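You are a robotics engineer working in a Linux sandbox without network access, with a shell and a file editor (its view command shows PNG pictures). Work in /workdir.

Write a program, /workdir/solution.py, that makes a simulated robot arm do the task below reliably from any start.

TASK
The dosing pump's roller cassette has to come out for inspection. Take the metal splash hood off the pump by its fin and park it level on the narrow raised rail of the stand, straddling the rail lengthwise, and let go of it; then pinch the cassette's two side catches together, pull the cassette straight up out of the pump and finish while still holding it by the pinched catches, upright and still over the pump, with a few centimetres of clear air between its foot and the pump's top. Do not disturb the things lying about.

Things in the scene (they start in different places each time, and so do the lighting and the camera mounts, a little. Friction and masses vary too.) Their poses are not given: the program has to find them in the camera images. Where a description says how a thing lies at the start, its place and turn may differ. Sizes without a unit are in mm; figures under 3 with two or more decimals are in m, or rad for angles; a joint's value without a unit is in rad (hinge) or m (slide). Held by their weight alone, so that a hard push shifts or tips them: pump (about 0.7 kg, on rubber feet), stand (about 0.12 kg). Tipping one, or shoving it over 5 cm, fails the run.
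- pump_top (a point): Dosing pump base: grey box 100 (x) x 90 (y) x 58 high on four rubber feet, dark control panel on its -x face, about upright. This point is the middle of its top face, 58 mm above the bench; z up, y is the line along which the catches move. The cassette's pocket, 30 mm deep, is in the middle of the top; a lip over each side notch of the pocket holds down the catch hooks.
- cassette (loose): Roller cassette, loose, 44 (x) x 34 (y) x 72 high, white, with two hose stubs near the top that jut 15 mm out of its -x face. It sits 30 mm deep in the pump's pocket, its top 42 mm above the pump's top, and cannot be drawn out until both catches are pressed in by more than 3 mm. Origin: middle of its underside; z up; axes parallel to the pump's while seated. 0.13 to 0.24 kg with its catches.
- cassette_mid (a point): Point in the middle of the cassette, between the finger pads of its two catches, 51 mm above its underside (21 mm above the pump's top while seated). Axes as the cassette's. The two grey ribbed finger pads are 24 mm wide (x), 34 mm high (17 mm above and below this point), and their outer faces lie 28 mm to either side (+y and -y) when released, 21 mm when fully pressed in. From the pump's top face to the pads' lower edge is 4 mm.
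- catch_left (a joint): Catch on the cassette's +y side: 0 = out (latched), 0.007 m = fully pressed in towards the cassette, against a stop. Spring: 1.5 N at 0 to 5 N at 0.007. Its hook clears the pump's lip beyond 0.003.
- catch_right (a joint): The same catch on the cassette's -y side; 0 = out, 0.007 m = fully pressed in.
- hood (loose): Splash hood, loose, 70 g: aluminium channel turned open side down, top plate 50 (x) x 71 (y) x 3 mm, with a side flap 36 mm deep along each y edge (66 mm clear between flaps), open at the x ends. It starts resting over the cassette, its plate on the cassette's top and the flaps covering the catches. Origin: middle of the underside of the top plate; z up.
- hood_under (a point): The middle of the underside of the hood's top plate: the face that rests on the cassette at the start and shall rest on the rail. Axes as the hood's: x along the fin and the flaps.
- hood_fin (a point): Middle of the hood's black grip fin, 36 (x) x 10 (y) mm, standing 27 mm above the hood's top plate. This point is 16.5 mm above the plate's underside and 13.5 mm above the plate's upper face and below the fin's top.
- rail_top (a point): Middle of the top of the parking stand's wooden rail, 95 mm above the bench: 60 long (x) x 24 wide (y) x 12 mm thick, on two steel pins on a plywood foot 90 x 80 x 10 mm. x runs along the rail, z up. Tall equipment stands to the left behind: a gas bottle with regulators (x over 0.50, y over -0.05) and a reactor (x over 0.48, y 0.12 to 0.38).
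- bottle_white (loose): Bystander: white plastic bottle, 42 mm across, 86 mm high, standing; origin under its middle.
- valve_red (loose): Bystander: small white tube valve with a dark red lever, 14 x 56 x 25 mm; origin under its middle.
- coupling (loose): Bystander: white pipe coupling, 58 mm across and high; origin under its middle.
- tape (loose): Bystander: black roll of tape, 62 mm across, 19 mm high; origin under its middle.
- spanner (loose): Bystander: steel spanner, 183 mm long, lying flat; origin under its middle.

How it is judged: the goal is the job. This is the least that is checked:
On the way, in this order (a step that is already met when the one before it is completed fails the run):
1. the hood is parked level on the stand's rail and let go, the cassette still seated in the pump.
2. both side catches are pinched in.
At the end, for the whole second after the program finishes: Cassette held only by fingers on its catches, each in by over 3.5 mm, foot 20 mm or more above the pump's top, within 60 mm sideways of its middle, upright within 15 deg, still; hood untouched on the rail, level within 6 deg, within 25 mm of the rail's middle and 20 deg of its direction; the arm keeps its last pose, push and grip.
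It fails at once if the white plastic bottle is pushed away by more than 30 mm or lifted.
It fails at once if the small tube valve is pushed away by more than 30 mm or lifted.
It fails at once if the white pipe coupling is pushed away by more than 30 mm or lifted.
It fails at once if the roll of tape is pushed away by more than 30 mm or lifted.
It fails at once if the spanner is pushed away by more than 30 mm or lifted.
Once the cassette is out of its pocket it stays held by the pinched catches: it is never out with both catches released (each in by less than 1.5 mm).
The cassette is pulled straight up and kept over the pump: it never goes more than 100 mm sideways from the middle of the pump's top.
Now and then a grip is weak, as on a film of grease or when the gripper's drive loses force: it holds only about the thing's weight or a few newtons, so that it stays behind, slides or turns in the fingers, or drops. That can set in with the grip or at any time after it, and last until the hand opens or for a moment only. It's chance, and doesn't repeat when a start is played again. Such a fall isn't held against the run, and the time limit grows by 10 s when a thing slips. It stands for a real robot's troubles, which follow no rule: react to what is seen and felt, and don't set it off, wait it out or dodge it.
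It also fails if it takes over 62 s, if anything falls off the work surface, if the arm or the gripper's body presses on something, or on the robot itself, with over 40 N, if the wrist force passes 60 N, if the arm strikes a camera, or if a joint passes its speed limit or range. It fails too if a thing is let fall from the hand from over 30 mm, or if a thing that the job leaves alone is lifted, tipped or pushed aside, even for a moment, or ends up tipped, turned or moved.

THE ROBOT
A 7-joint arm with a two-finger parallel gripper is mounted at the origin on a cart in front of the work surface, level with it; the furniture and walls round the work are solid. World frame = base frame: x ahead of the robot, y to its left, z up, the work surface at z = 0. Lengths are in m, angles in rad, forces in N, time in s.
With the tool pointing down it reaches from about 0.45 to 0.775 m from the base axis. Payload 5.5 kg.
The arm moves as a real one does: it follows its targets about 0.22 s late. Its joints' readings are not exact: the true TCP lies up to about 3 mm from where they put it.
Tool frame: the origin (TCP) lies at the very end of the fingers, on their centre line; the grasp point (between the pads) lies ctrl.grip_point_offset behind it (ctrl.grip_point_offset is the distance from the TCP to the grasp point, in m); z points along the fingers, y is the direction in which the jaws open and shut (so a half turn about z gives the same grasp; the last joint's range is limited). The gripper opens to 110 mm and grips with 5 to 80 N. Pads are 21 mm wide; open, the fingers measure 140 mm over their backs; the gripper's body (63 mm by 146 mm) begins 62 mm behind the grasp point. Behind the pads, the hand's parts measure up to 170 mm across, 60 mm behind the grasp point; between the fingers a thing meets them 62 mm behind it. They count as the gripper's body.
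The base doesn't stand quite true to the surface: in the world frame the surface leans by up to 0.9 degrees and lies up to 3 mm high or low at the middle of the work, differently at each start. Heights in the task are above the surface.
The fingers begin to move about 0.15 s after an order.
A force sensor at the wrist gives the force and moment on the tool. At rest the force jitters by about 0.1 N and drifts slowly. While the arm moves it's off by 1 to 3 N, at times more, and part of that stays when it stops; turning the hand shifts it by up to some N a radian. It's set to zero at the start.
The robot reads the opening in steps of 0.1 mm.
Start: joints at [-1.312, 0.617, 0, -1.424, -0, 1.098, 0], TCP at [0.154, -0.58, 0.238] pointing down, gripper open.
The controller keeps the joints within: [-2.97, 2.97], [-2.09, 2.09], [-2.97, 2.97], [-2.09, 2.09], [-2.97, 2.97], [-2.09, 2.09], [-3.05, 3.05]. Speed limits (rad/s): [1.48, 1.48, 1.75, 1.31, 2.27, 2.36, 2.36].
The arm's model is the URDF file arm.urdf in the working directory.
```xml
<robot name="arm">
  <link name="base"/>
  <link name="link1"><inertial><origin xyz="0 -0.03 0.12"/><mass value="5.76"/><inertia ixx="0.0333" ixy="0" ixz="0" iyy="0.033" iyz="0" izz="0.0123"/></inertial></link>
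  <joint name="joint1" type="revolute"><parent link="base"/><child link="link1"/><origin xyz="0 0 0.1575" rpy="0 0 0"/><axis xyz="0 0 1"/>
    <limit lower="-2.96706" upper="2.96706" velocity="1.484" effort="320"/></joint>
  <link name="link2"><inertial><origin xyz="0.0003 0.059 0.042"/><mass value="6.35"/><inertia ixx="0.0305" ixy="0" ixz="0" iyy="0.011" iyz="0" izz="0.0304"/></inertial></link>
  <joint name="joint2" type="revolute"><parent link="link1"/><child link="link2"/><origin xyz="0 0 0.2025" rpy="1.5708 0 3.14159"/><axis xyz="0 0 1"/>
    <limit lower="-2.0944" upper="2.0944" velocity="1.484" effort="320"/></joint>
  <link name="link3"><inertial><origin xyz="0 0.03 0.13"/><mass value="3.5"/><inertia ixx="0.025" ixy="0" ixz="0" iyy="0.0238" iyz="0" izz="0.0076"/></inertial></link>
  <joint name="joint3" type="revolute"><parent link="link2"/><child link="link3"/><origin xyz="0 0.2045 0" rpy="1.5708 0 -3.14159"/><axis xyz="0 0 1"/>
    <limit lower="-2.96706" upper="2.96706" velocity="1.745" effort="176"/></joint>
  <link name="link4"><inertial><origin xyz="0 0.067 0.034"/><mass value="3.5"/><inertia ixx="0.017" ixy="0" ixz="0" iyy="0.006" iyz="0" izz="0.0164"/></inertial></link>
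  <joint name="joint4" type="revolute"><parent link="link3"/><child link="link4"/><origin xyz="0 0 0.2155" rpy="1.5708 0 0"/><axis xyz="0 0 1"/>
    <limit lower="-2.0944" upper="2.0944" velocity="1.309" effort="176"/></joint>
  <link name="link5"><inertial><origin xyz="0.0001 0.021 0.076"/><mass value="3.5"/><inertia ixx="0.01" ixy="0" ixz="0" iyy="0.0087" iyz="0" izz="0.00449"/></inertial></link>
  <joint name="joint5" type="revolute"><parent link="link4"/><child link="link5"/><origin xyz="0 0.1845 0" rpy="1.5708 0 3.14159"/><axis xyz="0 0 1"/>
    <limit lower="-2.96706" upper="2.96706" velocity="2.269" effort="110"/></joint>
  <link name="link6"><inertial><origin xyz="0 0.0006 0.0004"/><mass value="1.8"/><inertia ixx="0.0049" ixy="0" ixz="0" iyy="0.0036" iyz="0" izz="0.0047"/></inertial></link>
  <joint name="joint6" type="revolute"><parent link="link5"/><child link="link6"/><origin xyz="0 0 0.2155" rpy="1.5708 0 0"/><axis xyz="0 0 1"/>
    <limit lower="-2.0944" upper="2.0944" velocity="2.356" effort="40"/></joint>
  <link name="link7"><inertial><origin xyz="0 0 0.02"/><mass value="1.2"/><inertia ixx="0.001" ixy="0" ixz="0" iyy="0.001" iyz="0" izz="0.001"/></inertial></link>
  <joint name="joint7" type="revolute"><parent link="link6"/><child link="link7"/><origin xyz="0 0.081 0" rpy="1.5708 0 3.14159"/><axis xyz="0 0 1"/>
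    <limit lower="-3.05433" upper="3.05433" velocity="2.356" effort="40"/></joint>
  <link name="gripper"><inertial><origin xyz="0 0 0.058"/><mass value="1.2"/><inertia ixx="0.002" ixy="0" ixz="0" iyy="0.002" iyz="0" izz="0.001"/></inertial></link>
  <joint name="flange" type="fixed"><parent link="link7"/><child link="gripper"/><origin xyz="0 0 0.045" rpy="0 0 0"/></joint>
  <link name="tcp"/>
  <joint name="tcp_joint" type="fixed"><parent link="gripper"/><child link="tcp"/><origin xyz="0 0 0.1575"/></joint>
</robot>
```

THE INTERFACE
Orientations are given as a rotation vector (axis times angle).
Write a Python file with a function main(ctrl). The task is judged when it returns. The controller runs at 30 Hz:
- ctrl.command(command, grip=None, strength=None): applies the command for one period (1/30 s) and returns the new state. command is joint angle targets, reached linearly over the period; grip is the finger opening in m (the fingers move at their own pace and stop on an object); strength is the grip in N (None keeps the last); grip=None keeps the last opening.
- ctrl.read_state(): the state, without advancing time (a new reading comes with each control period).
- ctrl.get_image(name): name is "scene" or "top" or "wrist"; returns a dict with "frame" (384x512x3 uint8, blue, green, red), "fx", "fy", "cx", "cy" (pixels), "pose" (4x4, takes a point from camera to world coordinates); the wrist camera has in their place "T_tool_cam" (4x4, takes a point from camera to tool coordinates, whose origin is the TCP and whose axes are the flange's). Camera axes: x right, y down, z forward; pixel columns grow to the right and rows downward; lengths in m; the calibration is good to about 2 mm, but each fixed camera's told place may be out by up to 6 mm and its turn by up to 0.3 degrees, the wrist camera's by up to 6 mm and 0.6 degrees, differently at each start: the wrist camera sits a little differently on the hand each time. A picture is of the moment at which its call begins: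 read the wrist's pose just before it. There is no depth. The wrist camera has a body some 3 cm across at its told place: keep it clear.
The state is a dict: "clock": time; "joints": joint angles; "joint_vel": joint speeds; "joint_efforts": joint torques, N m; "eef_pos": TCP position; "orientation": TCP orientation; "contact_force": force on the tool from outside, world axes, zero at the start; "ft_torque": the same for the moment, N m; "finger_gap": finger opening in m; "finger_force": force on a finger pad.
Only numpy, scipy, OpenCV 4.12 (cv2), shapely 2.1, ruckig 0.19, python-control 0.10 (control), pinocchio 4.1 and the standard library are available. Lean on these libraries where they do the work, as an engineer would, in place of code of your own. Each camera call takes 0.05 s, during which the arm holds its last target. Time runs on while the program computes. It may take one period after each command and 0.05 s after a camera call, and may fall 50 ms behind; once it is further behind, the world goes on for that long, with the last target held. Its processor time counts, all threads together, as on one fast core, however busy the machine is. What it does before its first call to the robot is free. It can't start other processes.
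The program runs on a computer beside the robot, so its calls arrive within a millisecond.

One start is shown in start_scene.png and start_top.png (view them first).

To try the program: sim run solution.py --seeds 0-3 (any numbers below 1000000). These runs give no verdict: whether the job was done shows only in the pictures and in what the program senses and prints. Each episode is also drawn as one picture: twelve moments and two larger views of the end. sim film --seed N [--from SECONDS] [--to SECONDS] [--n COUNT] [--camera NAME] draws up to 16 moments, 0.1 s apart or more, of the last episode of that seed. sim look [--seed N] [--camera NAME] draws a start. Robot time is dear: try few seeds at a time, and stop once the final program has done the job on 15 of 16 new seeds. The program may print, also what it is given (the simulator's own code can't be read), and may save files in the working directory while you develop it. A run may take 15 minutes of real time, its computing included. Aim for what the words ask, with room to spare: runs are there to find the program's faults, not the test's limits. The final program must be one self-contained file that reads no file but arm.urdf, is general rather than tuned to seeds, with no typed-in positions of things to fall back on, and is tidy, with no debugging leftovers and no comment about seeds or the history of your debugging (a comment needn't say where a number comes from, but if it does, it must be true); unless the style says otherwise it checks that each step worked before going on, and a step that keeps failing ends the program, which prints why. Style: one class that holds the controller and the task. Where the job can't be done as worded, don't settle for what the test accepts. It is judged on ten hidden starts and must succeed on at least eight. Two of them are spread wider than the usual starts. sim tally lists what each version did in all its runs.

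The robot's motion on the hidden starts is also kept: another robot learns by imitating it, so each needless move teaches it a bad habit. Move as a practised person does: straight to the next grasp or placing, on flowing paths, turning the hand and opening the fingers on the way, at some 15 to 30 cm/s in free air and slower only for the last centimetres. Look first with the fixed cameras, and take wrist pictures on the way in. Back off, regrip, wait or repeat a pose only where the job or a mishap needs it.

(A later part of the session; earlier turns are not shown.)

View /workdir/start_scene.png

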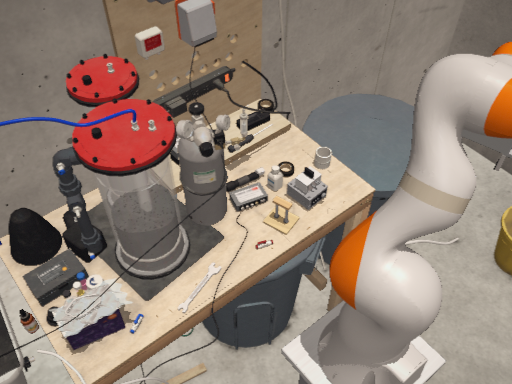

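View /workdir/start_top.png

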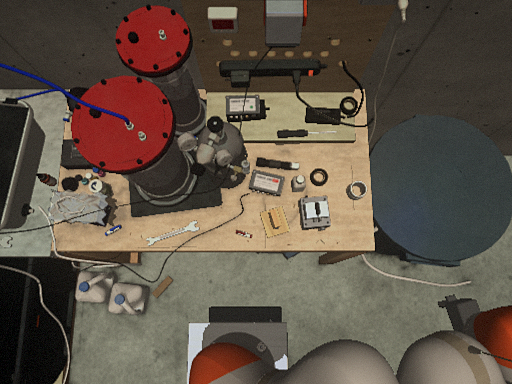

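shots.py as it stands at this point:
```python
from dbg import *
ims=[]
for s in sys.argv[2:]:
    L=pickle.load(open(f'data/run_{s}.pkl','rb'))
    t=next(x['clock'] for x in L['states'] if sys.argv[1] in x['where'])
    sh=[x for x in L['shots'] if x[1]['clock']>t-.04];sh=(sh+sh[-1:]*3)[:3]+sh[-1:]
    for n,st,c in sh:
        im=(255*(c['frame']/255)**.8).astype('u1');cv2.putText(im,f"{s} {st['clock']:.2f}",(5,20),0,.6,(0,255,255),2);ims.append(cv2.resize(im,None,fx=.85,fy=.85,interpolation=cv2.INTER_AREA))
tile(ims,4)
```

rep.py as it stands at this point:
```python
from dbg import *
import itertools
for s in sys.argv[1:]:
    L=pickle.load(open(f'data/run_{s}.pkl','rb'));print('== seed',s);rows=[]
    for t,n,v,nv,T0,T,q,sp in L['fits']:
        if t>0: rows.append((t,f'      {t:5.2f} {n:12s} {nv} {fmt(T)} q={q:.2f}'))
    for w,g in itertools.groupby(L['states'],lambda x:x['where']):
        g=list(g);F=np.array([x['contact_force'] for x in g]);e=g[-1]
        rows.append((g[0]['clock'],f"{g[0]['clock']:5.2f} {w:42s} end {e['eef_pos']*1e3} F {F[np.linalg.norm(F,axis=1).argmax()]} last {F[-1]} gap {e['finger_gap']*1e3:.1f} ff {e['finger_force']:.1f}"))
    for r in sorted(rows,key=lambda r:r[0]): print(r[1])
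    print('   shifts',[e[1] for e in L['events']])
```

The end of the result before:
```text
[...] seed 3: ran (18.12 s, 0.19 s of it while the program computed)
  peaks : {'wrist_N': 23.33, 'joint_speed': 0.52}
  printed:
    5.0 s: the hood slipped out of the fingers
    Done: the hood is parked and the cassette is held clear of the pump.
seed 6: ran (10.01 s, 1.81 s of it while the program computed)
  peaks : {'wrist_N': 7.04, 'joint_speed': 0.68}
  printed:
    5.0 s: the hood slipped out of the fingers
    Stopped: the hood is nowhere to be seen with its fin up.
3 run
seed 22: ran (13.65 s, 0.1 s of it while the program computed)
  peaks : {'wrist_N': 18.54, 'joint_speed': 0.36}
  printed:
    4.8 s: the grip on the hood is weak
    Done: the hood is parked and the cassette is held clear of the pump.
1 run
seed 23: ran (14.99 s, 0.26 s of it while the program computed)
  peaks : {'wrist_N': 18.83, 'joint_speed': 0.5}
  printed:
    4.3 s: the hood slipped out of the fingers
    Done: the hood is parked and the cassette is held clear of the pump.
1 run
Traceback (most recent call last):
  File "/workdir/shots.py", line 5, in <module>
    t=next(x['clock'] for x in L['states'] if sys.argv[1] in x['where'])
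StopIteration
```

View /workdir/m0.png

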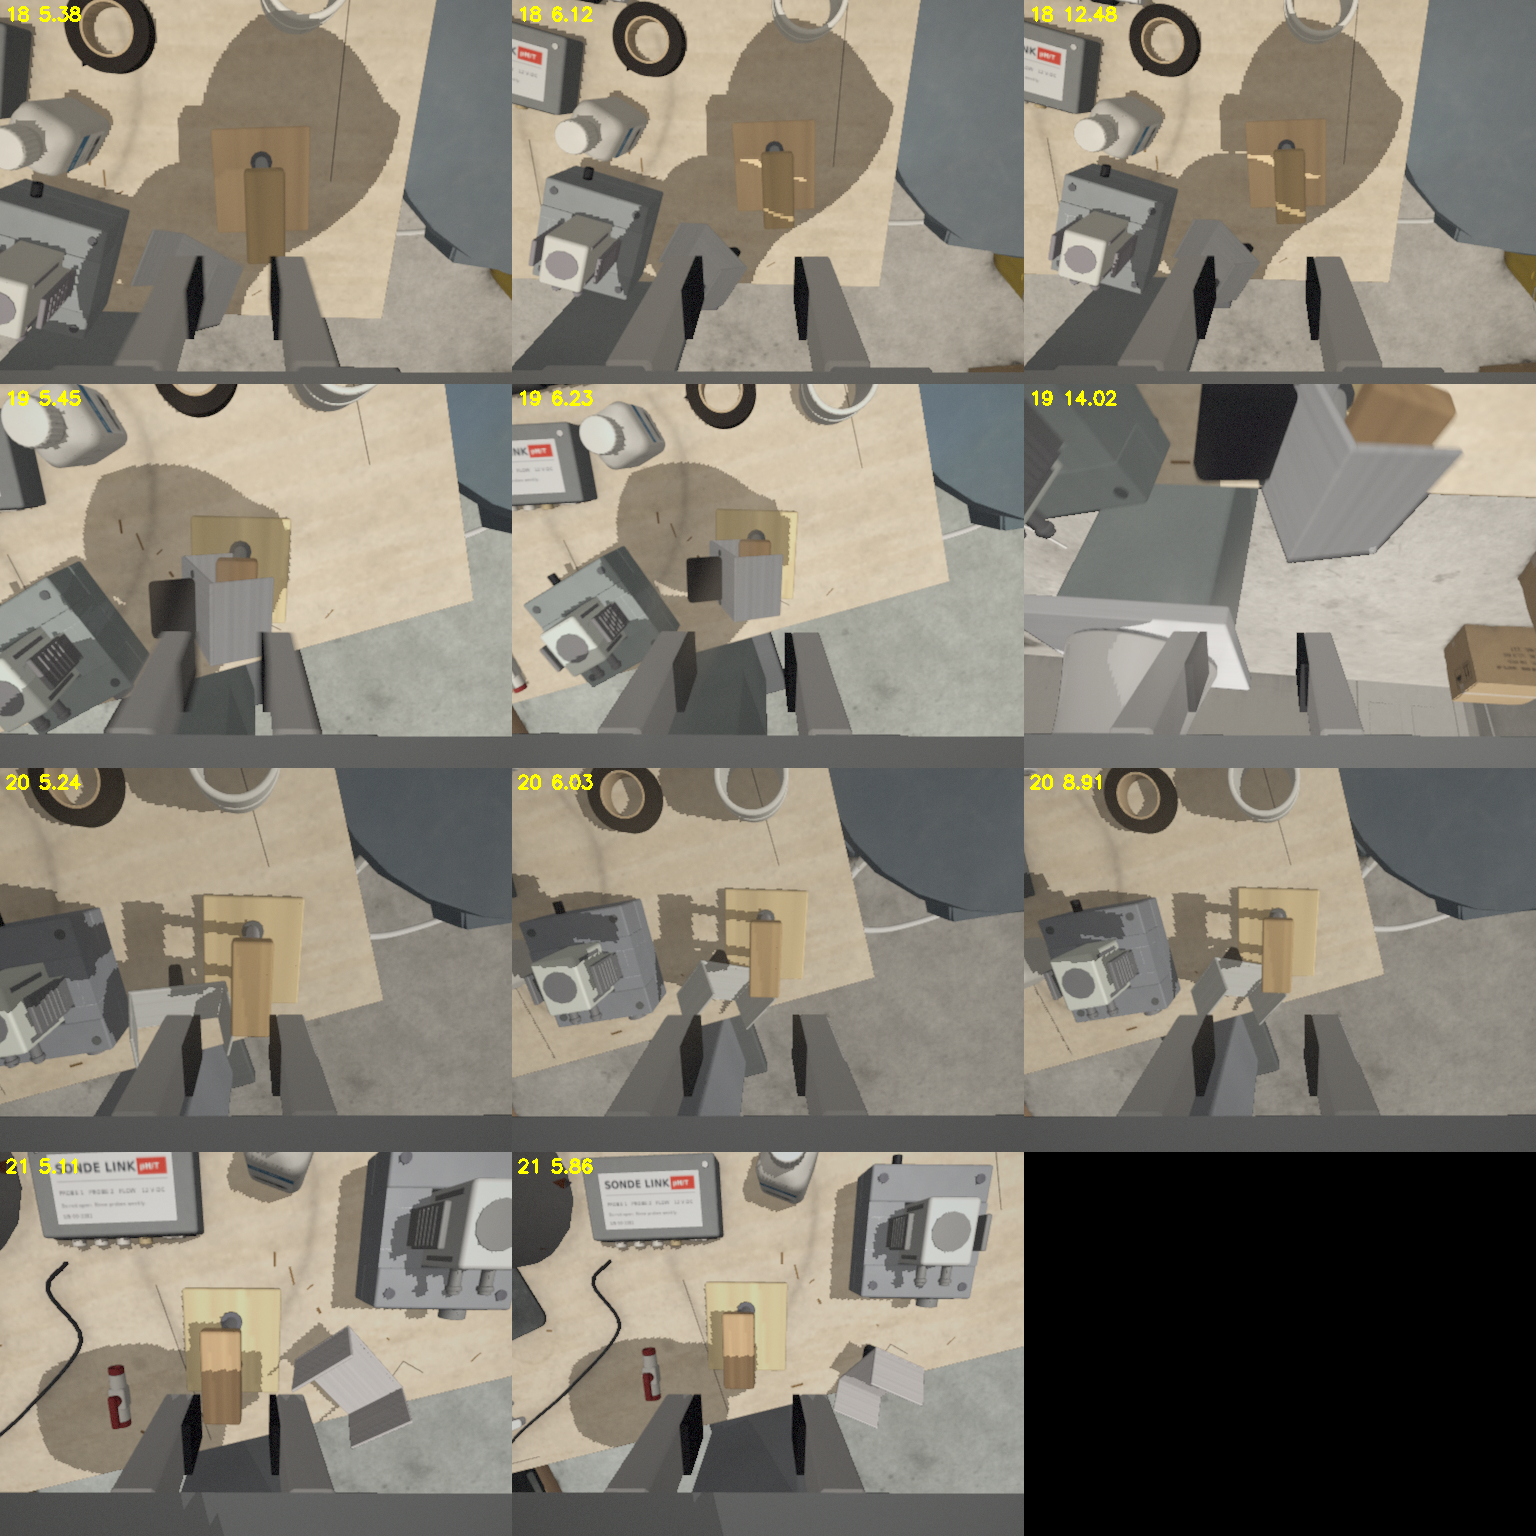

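```bash
cd /workdir; python3 shots.py find_hood 0 3 6 23; python3 rep.py 3 22 | cut -c1-160 | sed -n '/carry_hood/,/pull_cass/p'
```

View /workdir/m0.png

```text
 3.60 park_hood/carry_hood/advance               end [ 468.7 -321.2  152.2] F [-2.3  0.3  9.6] last [-0.5 -0.6 -0.9] gap 4.5 ff 0.0
       3.90 HOOD         1 [   0.2    0.1   -9.4 |   0.0 -0.5 -0.0] q=0.91
       4.62 HOOD         1 [   0.2    0.1   -9.3 |   0.0 -0.5 -0.1] q=0.86
       4.62 STAND        3 [ 472.8 -366.8   -4.7 | -13.7 -0.1 -0.3] q=0.84
       4.87 HOOD         1 [  -0.8    0.5  -11.3 |  -0.1 -1.1 -0.0] q=0.22
       4.87 HOOD         1 [  -9.0    0.4   -5.3 |   0.1 21.6  0.0] q=0.31
       4.87 HOOD         1 [  -2.6    0.2    1.7 |  -0.0 -8.9 -0.0] q=0.20
       4.87 STAND        3 [ 472.9 -367.2   -5.9 | -13.1 -0.3  0.1] q=0.74
 5.02 park_hood/find_hood/let_go                 end [ 469.3 -327.1  152. ] F [ 1.5 -9.5 -1.1] last [ 0.  -0.1 -0.2] gap 30.1 ff 0.0
       5.25 HOOD         1 [ 478.9 -363.3   90.3 | -20.6  3.9 -0.1] q=0.26
 5.33 park_hood/find_hood/advance                end [ 468.6 -321.3  165.3] F [-0.  -0.1 -1.9] last [-0.4 -0.  -1. ] gap 103.8 ff 0.0
 5.70 park_hood/find_hood/arrive                 end [ 468.7 -321.2  212.1] F [-0.1  0.6  1.3] last [-0.1 -0.2 -0.1] gap 110.0 ff 0.0
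       6.30 HOOD         1 [ 470.6 -318.8   31.4 | -24.1 -0.7 -8.3] q=0.99
       6.30 HOOD         1 [ 590.6 -328.3   51.6 | -16.5 -2.4 -2.0] q=0.50
       6.30 HOOD         1 [ 480.9 -318.6   61.3 | -25.4 -5.0 -0.2] q=0.45
       6.30 HOOD         1 [ 483.7 -318.9   82.5 | -20.0  1.2  0.0] q=0.41
       6.30 HOOD         1 [ 591.8 -327.4   28.2 | -13.3 -9.5  1.4] q=0.38
       6.30 HOOD         1 [ 470.7 -318.8   31.8 | -24.1 -0.6 -8.3] q=0.99
 6.47 park_hood/grasp_hood/advance               end [ 469.6 -320.   178.9] F [ 1.  -0.4 -0.8] last [ 1.  -0.4 -0.8] gap 40.0 ff 0.0
 7.04 park_hood/grasp_hood/arrive                end [ 470.8 -317.8  141.8] F [ 1.1  0.3 -2.6] last [-0.2 -0.1 -0.9] gap 40.0 ff 0.0
       7.38 HOOD         1 [ 471.4 -318.9   32.6 | -23.9 -0.7 -8.1] q=0.98
 7.46 park_hood/grasp_hood/advance               end [ 472.  -317.8   77.5] F [-0.5 -0.8  1.1] last [-0.5  0.  -0.4] gap 40.0 ff 0.0
       8.22 HOOD         1 [ 471.6 -318.8   33.6 | -23.6 -1.0 -8.2] q=0.96
 8.31 park_hood/grasp_hood/arrive                end [ 471.8 -317.6   45.8] F [ 0.1 -0.3 -1.4] last [ 0.1 -0.  -1.2] gap 40.0 ff 0.0
 8.64 park_hood/grasp_hood/close_on              end [ 471.9 -317.6   42.7] F [-0.9  0.3  3.4] last [-0.9  0.3  3.4] gap 9.9 ff 12.0
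       8.94 HOOD         1 [   0.2    0.1   -9.3 |  -0.0  0.1  0.0] q=0.91
 9.03 park_hood/carry_hood/advance               end [ 473.  -367.5  147.8] F [-1.3  0.7  5.3] last [ 0.5  0.  -0.8] gap 9.9 ff 12.0
       9.43 HOOD         1 [   0.2    0.1   -9.3 |  -0.0  0.4  0.0] q=0.92
       9.74 HOOD         1 [   0.2    0.1   -9.2 |  -0.0  0.5 -0.0] q=0.88
       9.74 STAND        3 [ 476.4 -374.4   -6.0 |  -9.7 -0.3  0.4] q=0.19
       9.99 HOOD         1 [   0.2    0.0   -9.2 |   0.0  0.7 -0.0] q=0.92
       9.99 STAND        3 [ 478.0 -372.6   -5.2 |  -4.7 -0.2  0.0] q=0.28
      10.41 HOOD         1 [   0.2    0.0   -9.2 |   0.0  0.7 -0.0] q=0.87
      10.41 STAND        3 [ 477.4 -372.0   -6.1 |  -1.8 -0.6  0.0] q=0.59
      10.72 HOOD         1 [   0.2    0.1   -9.2 |   0.0  0.8 -0.0] q=0.89
      10.72 STAND        3 [ 477.4 -372.1   -6.3 |  -1.7 -0.6 -0.0] q=0.80
10.81 park_hood/set_down/touches/advance         end [ 476.2 -372.2   97. ] F [-1.8  0.6  6.2] last [-1.8  0.6  6.2] gap 9.9 ff 12.0
12.31 park_hood/set_down/let_go                  end [ 476.2 -372.2   97.5] F [-2.1  0.6  8.6] last [-0.1  0.1 -0.7] gap 62.6 ff 0.0
12.64 park_hood/advance                          end [ 476.1 -372.1  101.1] F [ 0.5  0.1 -2. ] last [ 0.5  0.1 -2. ] gap 70.0 ff 0.0
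      12.91 HOOD         1 [ 476.6 -372.1   86.8 |  -1.5 -1.3 -0.1] q=0.82
12.99 pull_cassette/approach_cassette/advance    end [ 450.8 -155.1  119.6] F [-1.4  3.3 -0.9] last [0.  0.4 0.5] gap 70.0 ff 0.0
 3.43 park_hood/carry_hood/advance               end [ 496.4 -248.8  112.1] F [-1.5  0.3  6.7] last [ 0.2  0.1 -2. ] gap 11.1 ff 0.0
 3.73 park_hood/carry_hood/put_back/advance      end [ 496.5 -248.9  114.9] F [ 0.1 -0.1  4. ] last [0.4 0.3 0.2] gap 14.0 ff 0.0
 4.00 park_hood/carry_hood/put_back/set_down/touches/advance end [ 496.6 -248.9  109.7] F [-0.6  0.4  7.8] last [-0.6  0.4  7.8] gap 9.9 ff 12.0
 4.57 park_hood/carry_hood/put_back/set_down/let_go end [ 496.6 -248.9  110.1] F [-2.6  0.7 16.5] last [-0.1  0.2  0.3] gap 34.4 ff 0.0
       4.80 HOOD         1 [ 496.7 -248.9   96.9 |  -3.8 -1.3 -1.2] q=0.88
       4.88 HOOD         1 [ 496.7 -248.9   96.9 |  -3.8 -1.4 -1.2] q=0.87
 4.88 park_hood/grasp_hood/advance               end [ 496.6 -248.9  110.3] F [0.1 0.2 0.2] last [0.1 0.2 0.2] gap 39.1 ff 0.0
 4.97 park_hood/grasp_hood/arrive                end [ 496.7 -248.9  108.6] F [-0.2  0.4 -0.2] last [-0.2  0.4 -0.2] gap 40.0 ff 0.0
 5.20 park_hood/grasp_hood/close_on              end [ 496.8 -248.9  106.2] F [-0.9  0.2  5.7] last [-0.9  0.2  5.7] gap 9.9 ff 12.0
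       5.50 HOOD         1 [   0.1   -0.0   -8.8 |   0.1 -1.3 -0.0] q=0.74
 5.58 park_hood/carry_hood/advance               end [ 466.1 -352.5  151.4] F [-1.3  0.2  7.4] last [-1.1 -2.5  1.1] gap 9.9 ff 12.0
       5.88 HOOD         1 [   0.2   -0.0   -8.5 |   0.0 -0.1  0.1] q=0.86
       6.27 HOOD         1 [   0.1   -0.1   -8.6 |   0.0 -0.1 -0.0] q=0.90
       6.27 STAND        3 [ 460.5 -369.0   -3.2 |   9.2  0.1 -0.1] q=0.84
       6.52 HOOD         1 [   0.2   -0.0   -8.5 |   0.1 -0.1  0.0] q=0.82
       6.52 STAND        3 [ 460.9 -367.4   -1.9 |   9.2  0.3 -0.1] q=0.68
       6.80 HOOD         1 [   0.1   -0.0   -8.5 |   0.1  0.2 -0.1] q=0.89
       6.80 STAND        3 [ 460.8 -367.6   -2.1 |   9.1  0.3 -0.2] q=0.76
 6.88 park_hood/set_down/touches/advance         end [ 461.4 -367.1  102. ] F [-1.3  0.5  4.1] last [-1.3  0.5  4.1] gap 9.9 ff 12.0
 8.18 park_hood/set_down/let_go                  end [ 461.4 -367.1  102.5] F [-2.1  0.6  8.6] last [-0.3 -0.  -0. ] gap 62.6 ff 0.0
 8.52 park_hood/advance                          end [ 461.3 -367.   106.1] F [-0.7  0.4 -1.1] last [-0.5  0.1 -1. ] gap 70.0 ff 0.0
       8.78 HOOD         1 [ 461.5 -367.0   92.3 |   9.5 -1.3 -0.7] q=0.79
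 8.87 pull_cassette/approach_cassette/advance    end [ 496.6 -250.9  123.7] F [1.8 2.3 0.1] last [0.1 0.5 0.5] gap 70.0 ff 0.0
```

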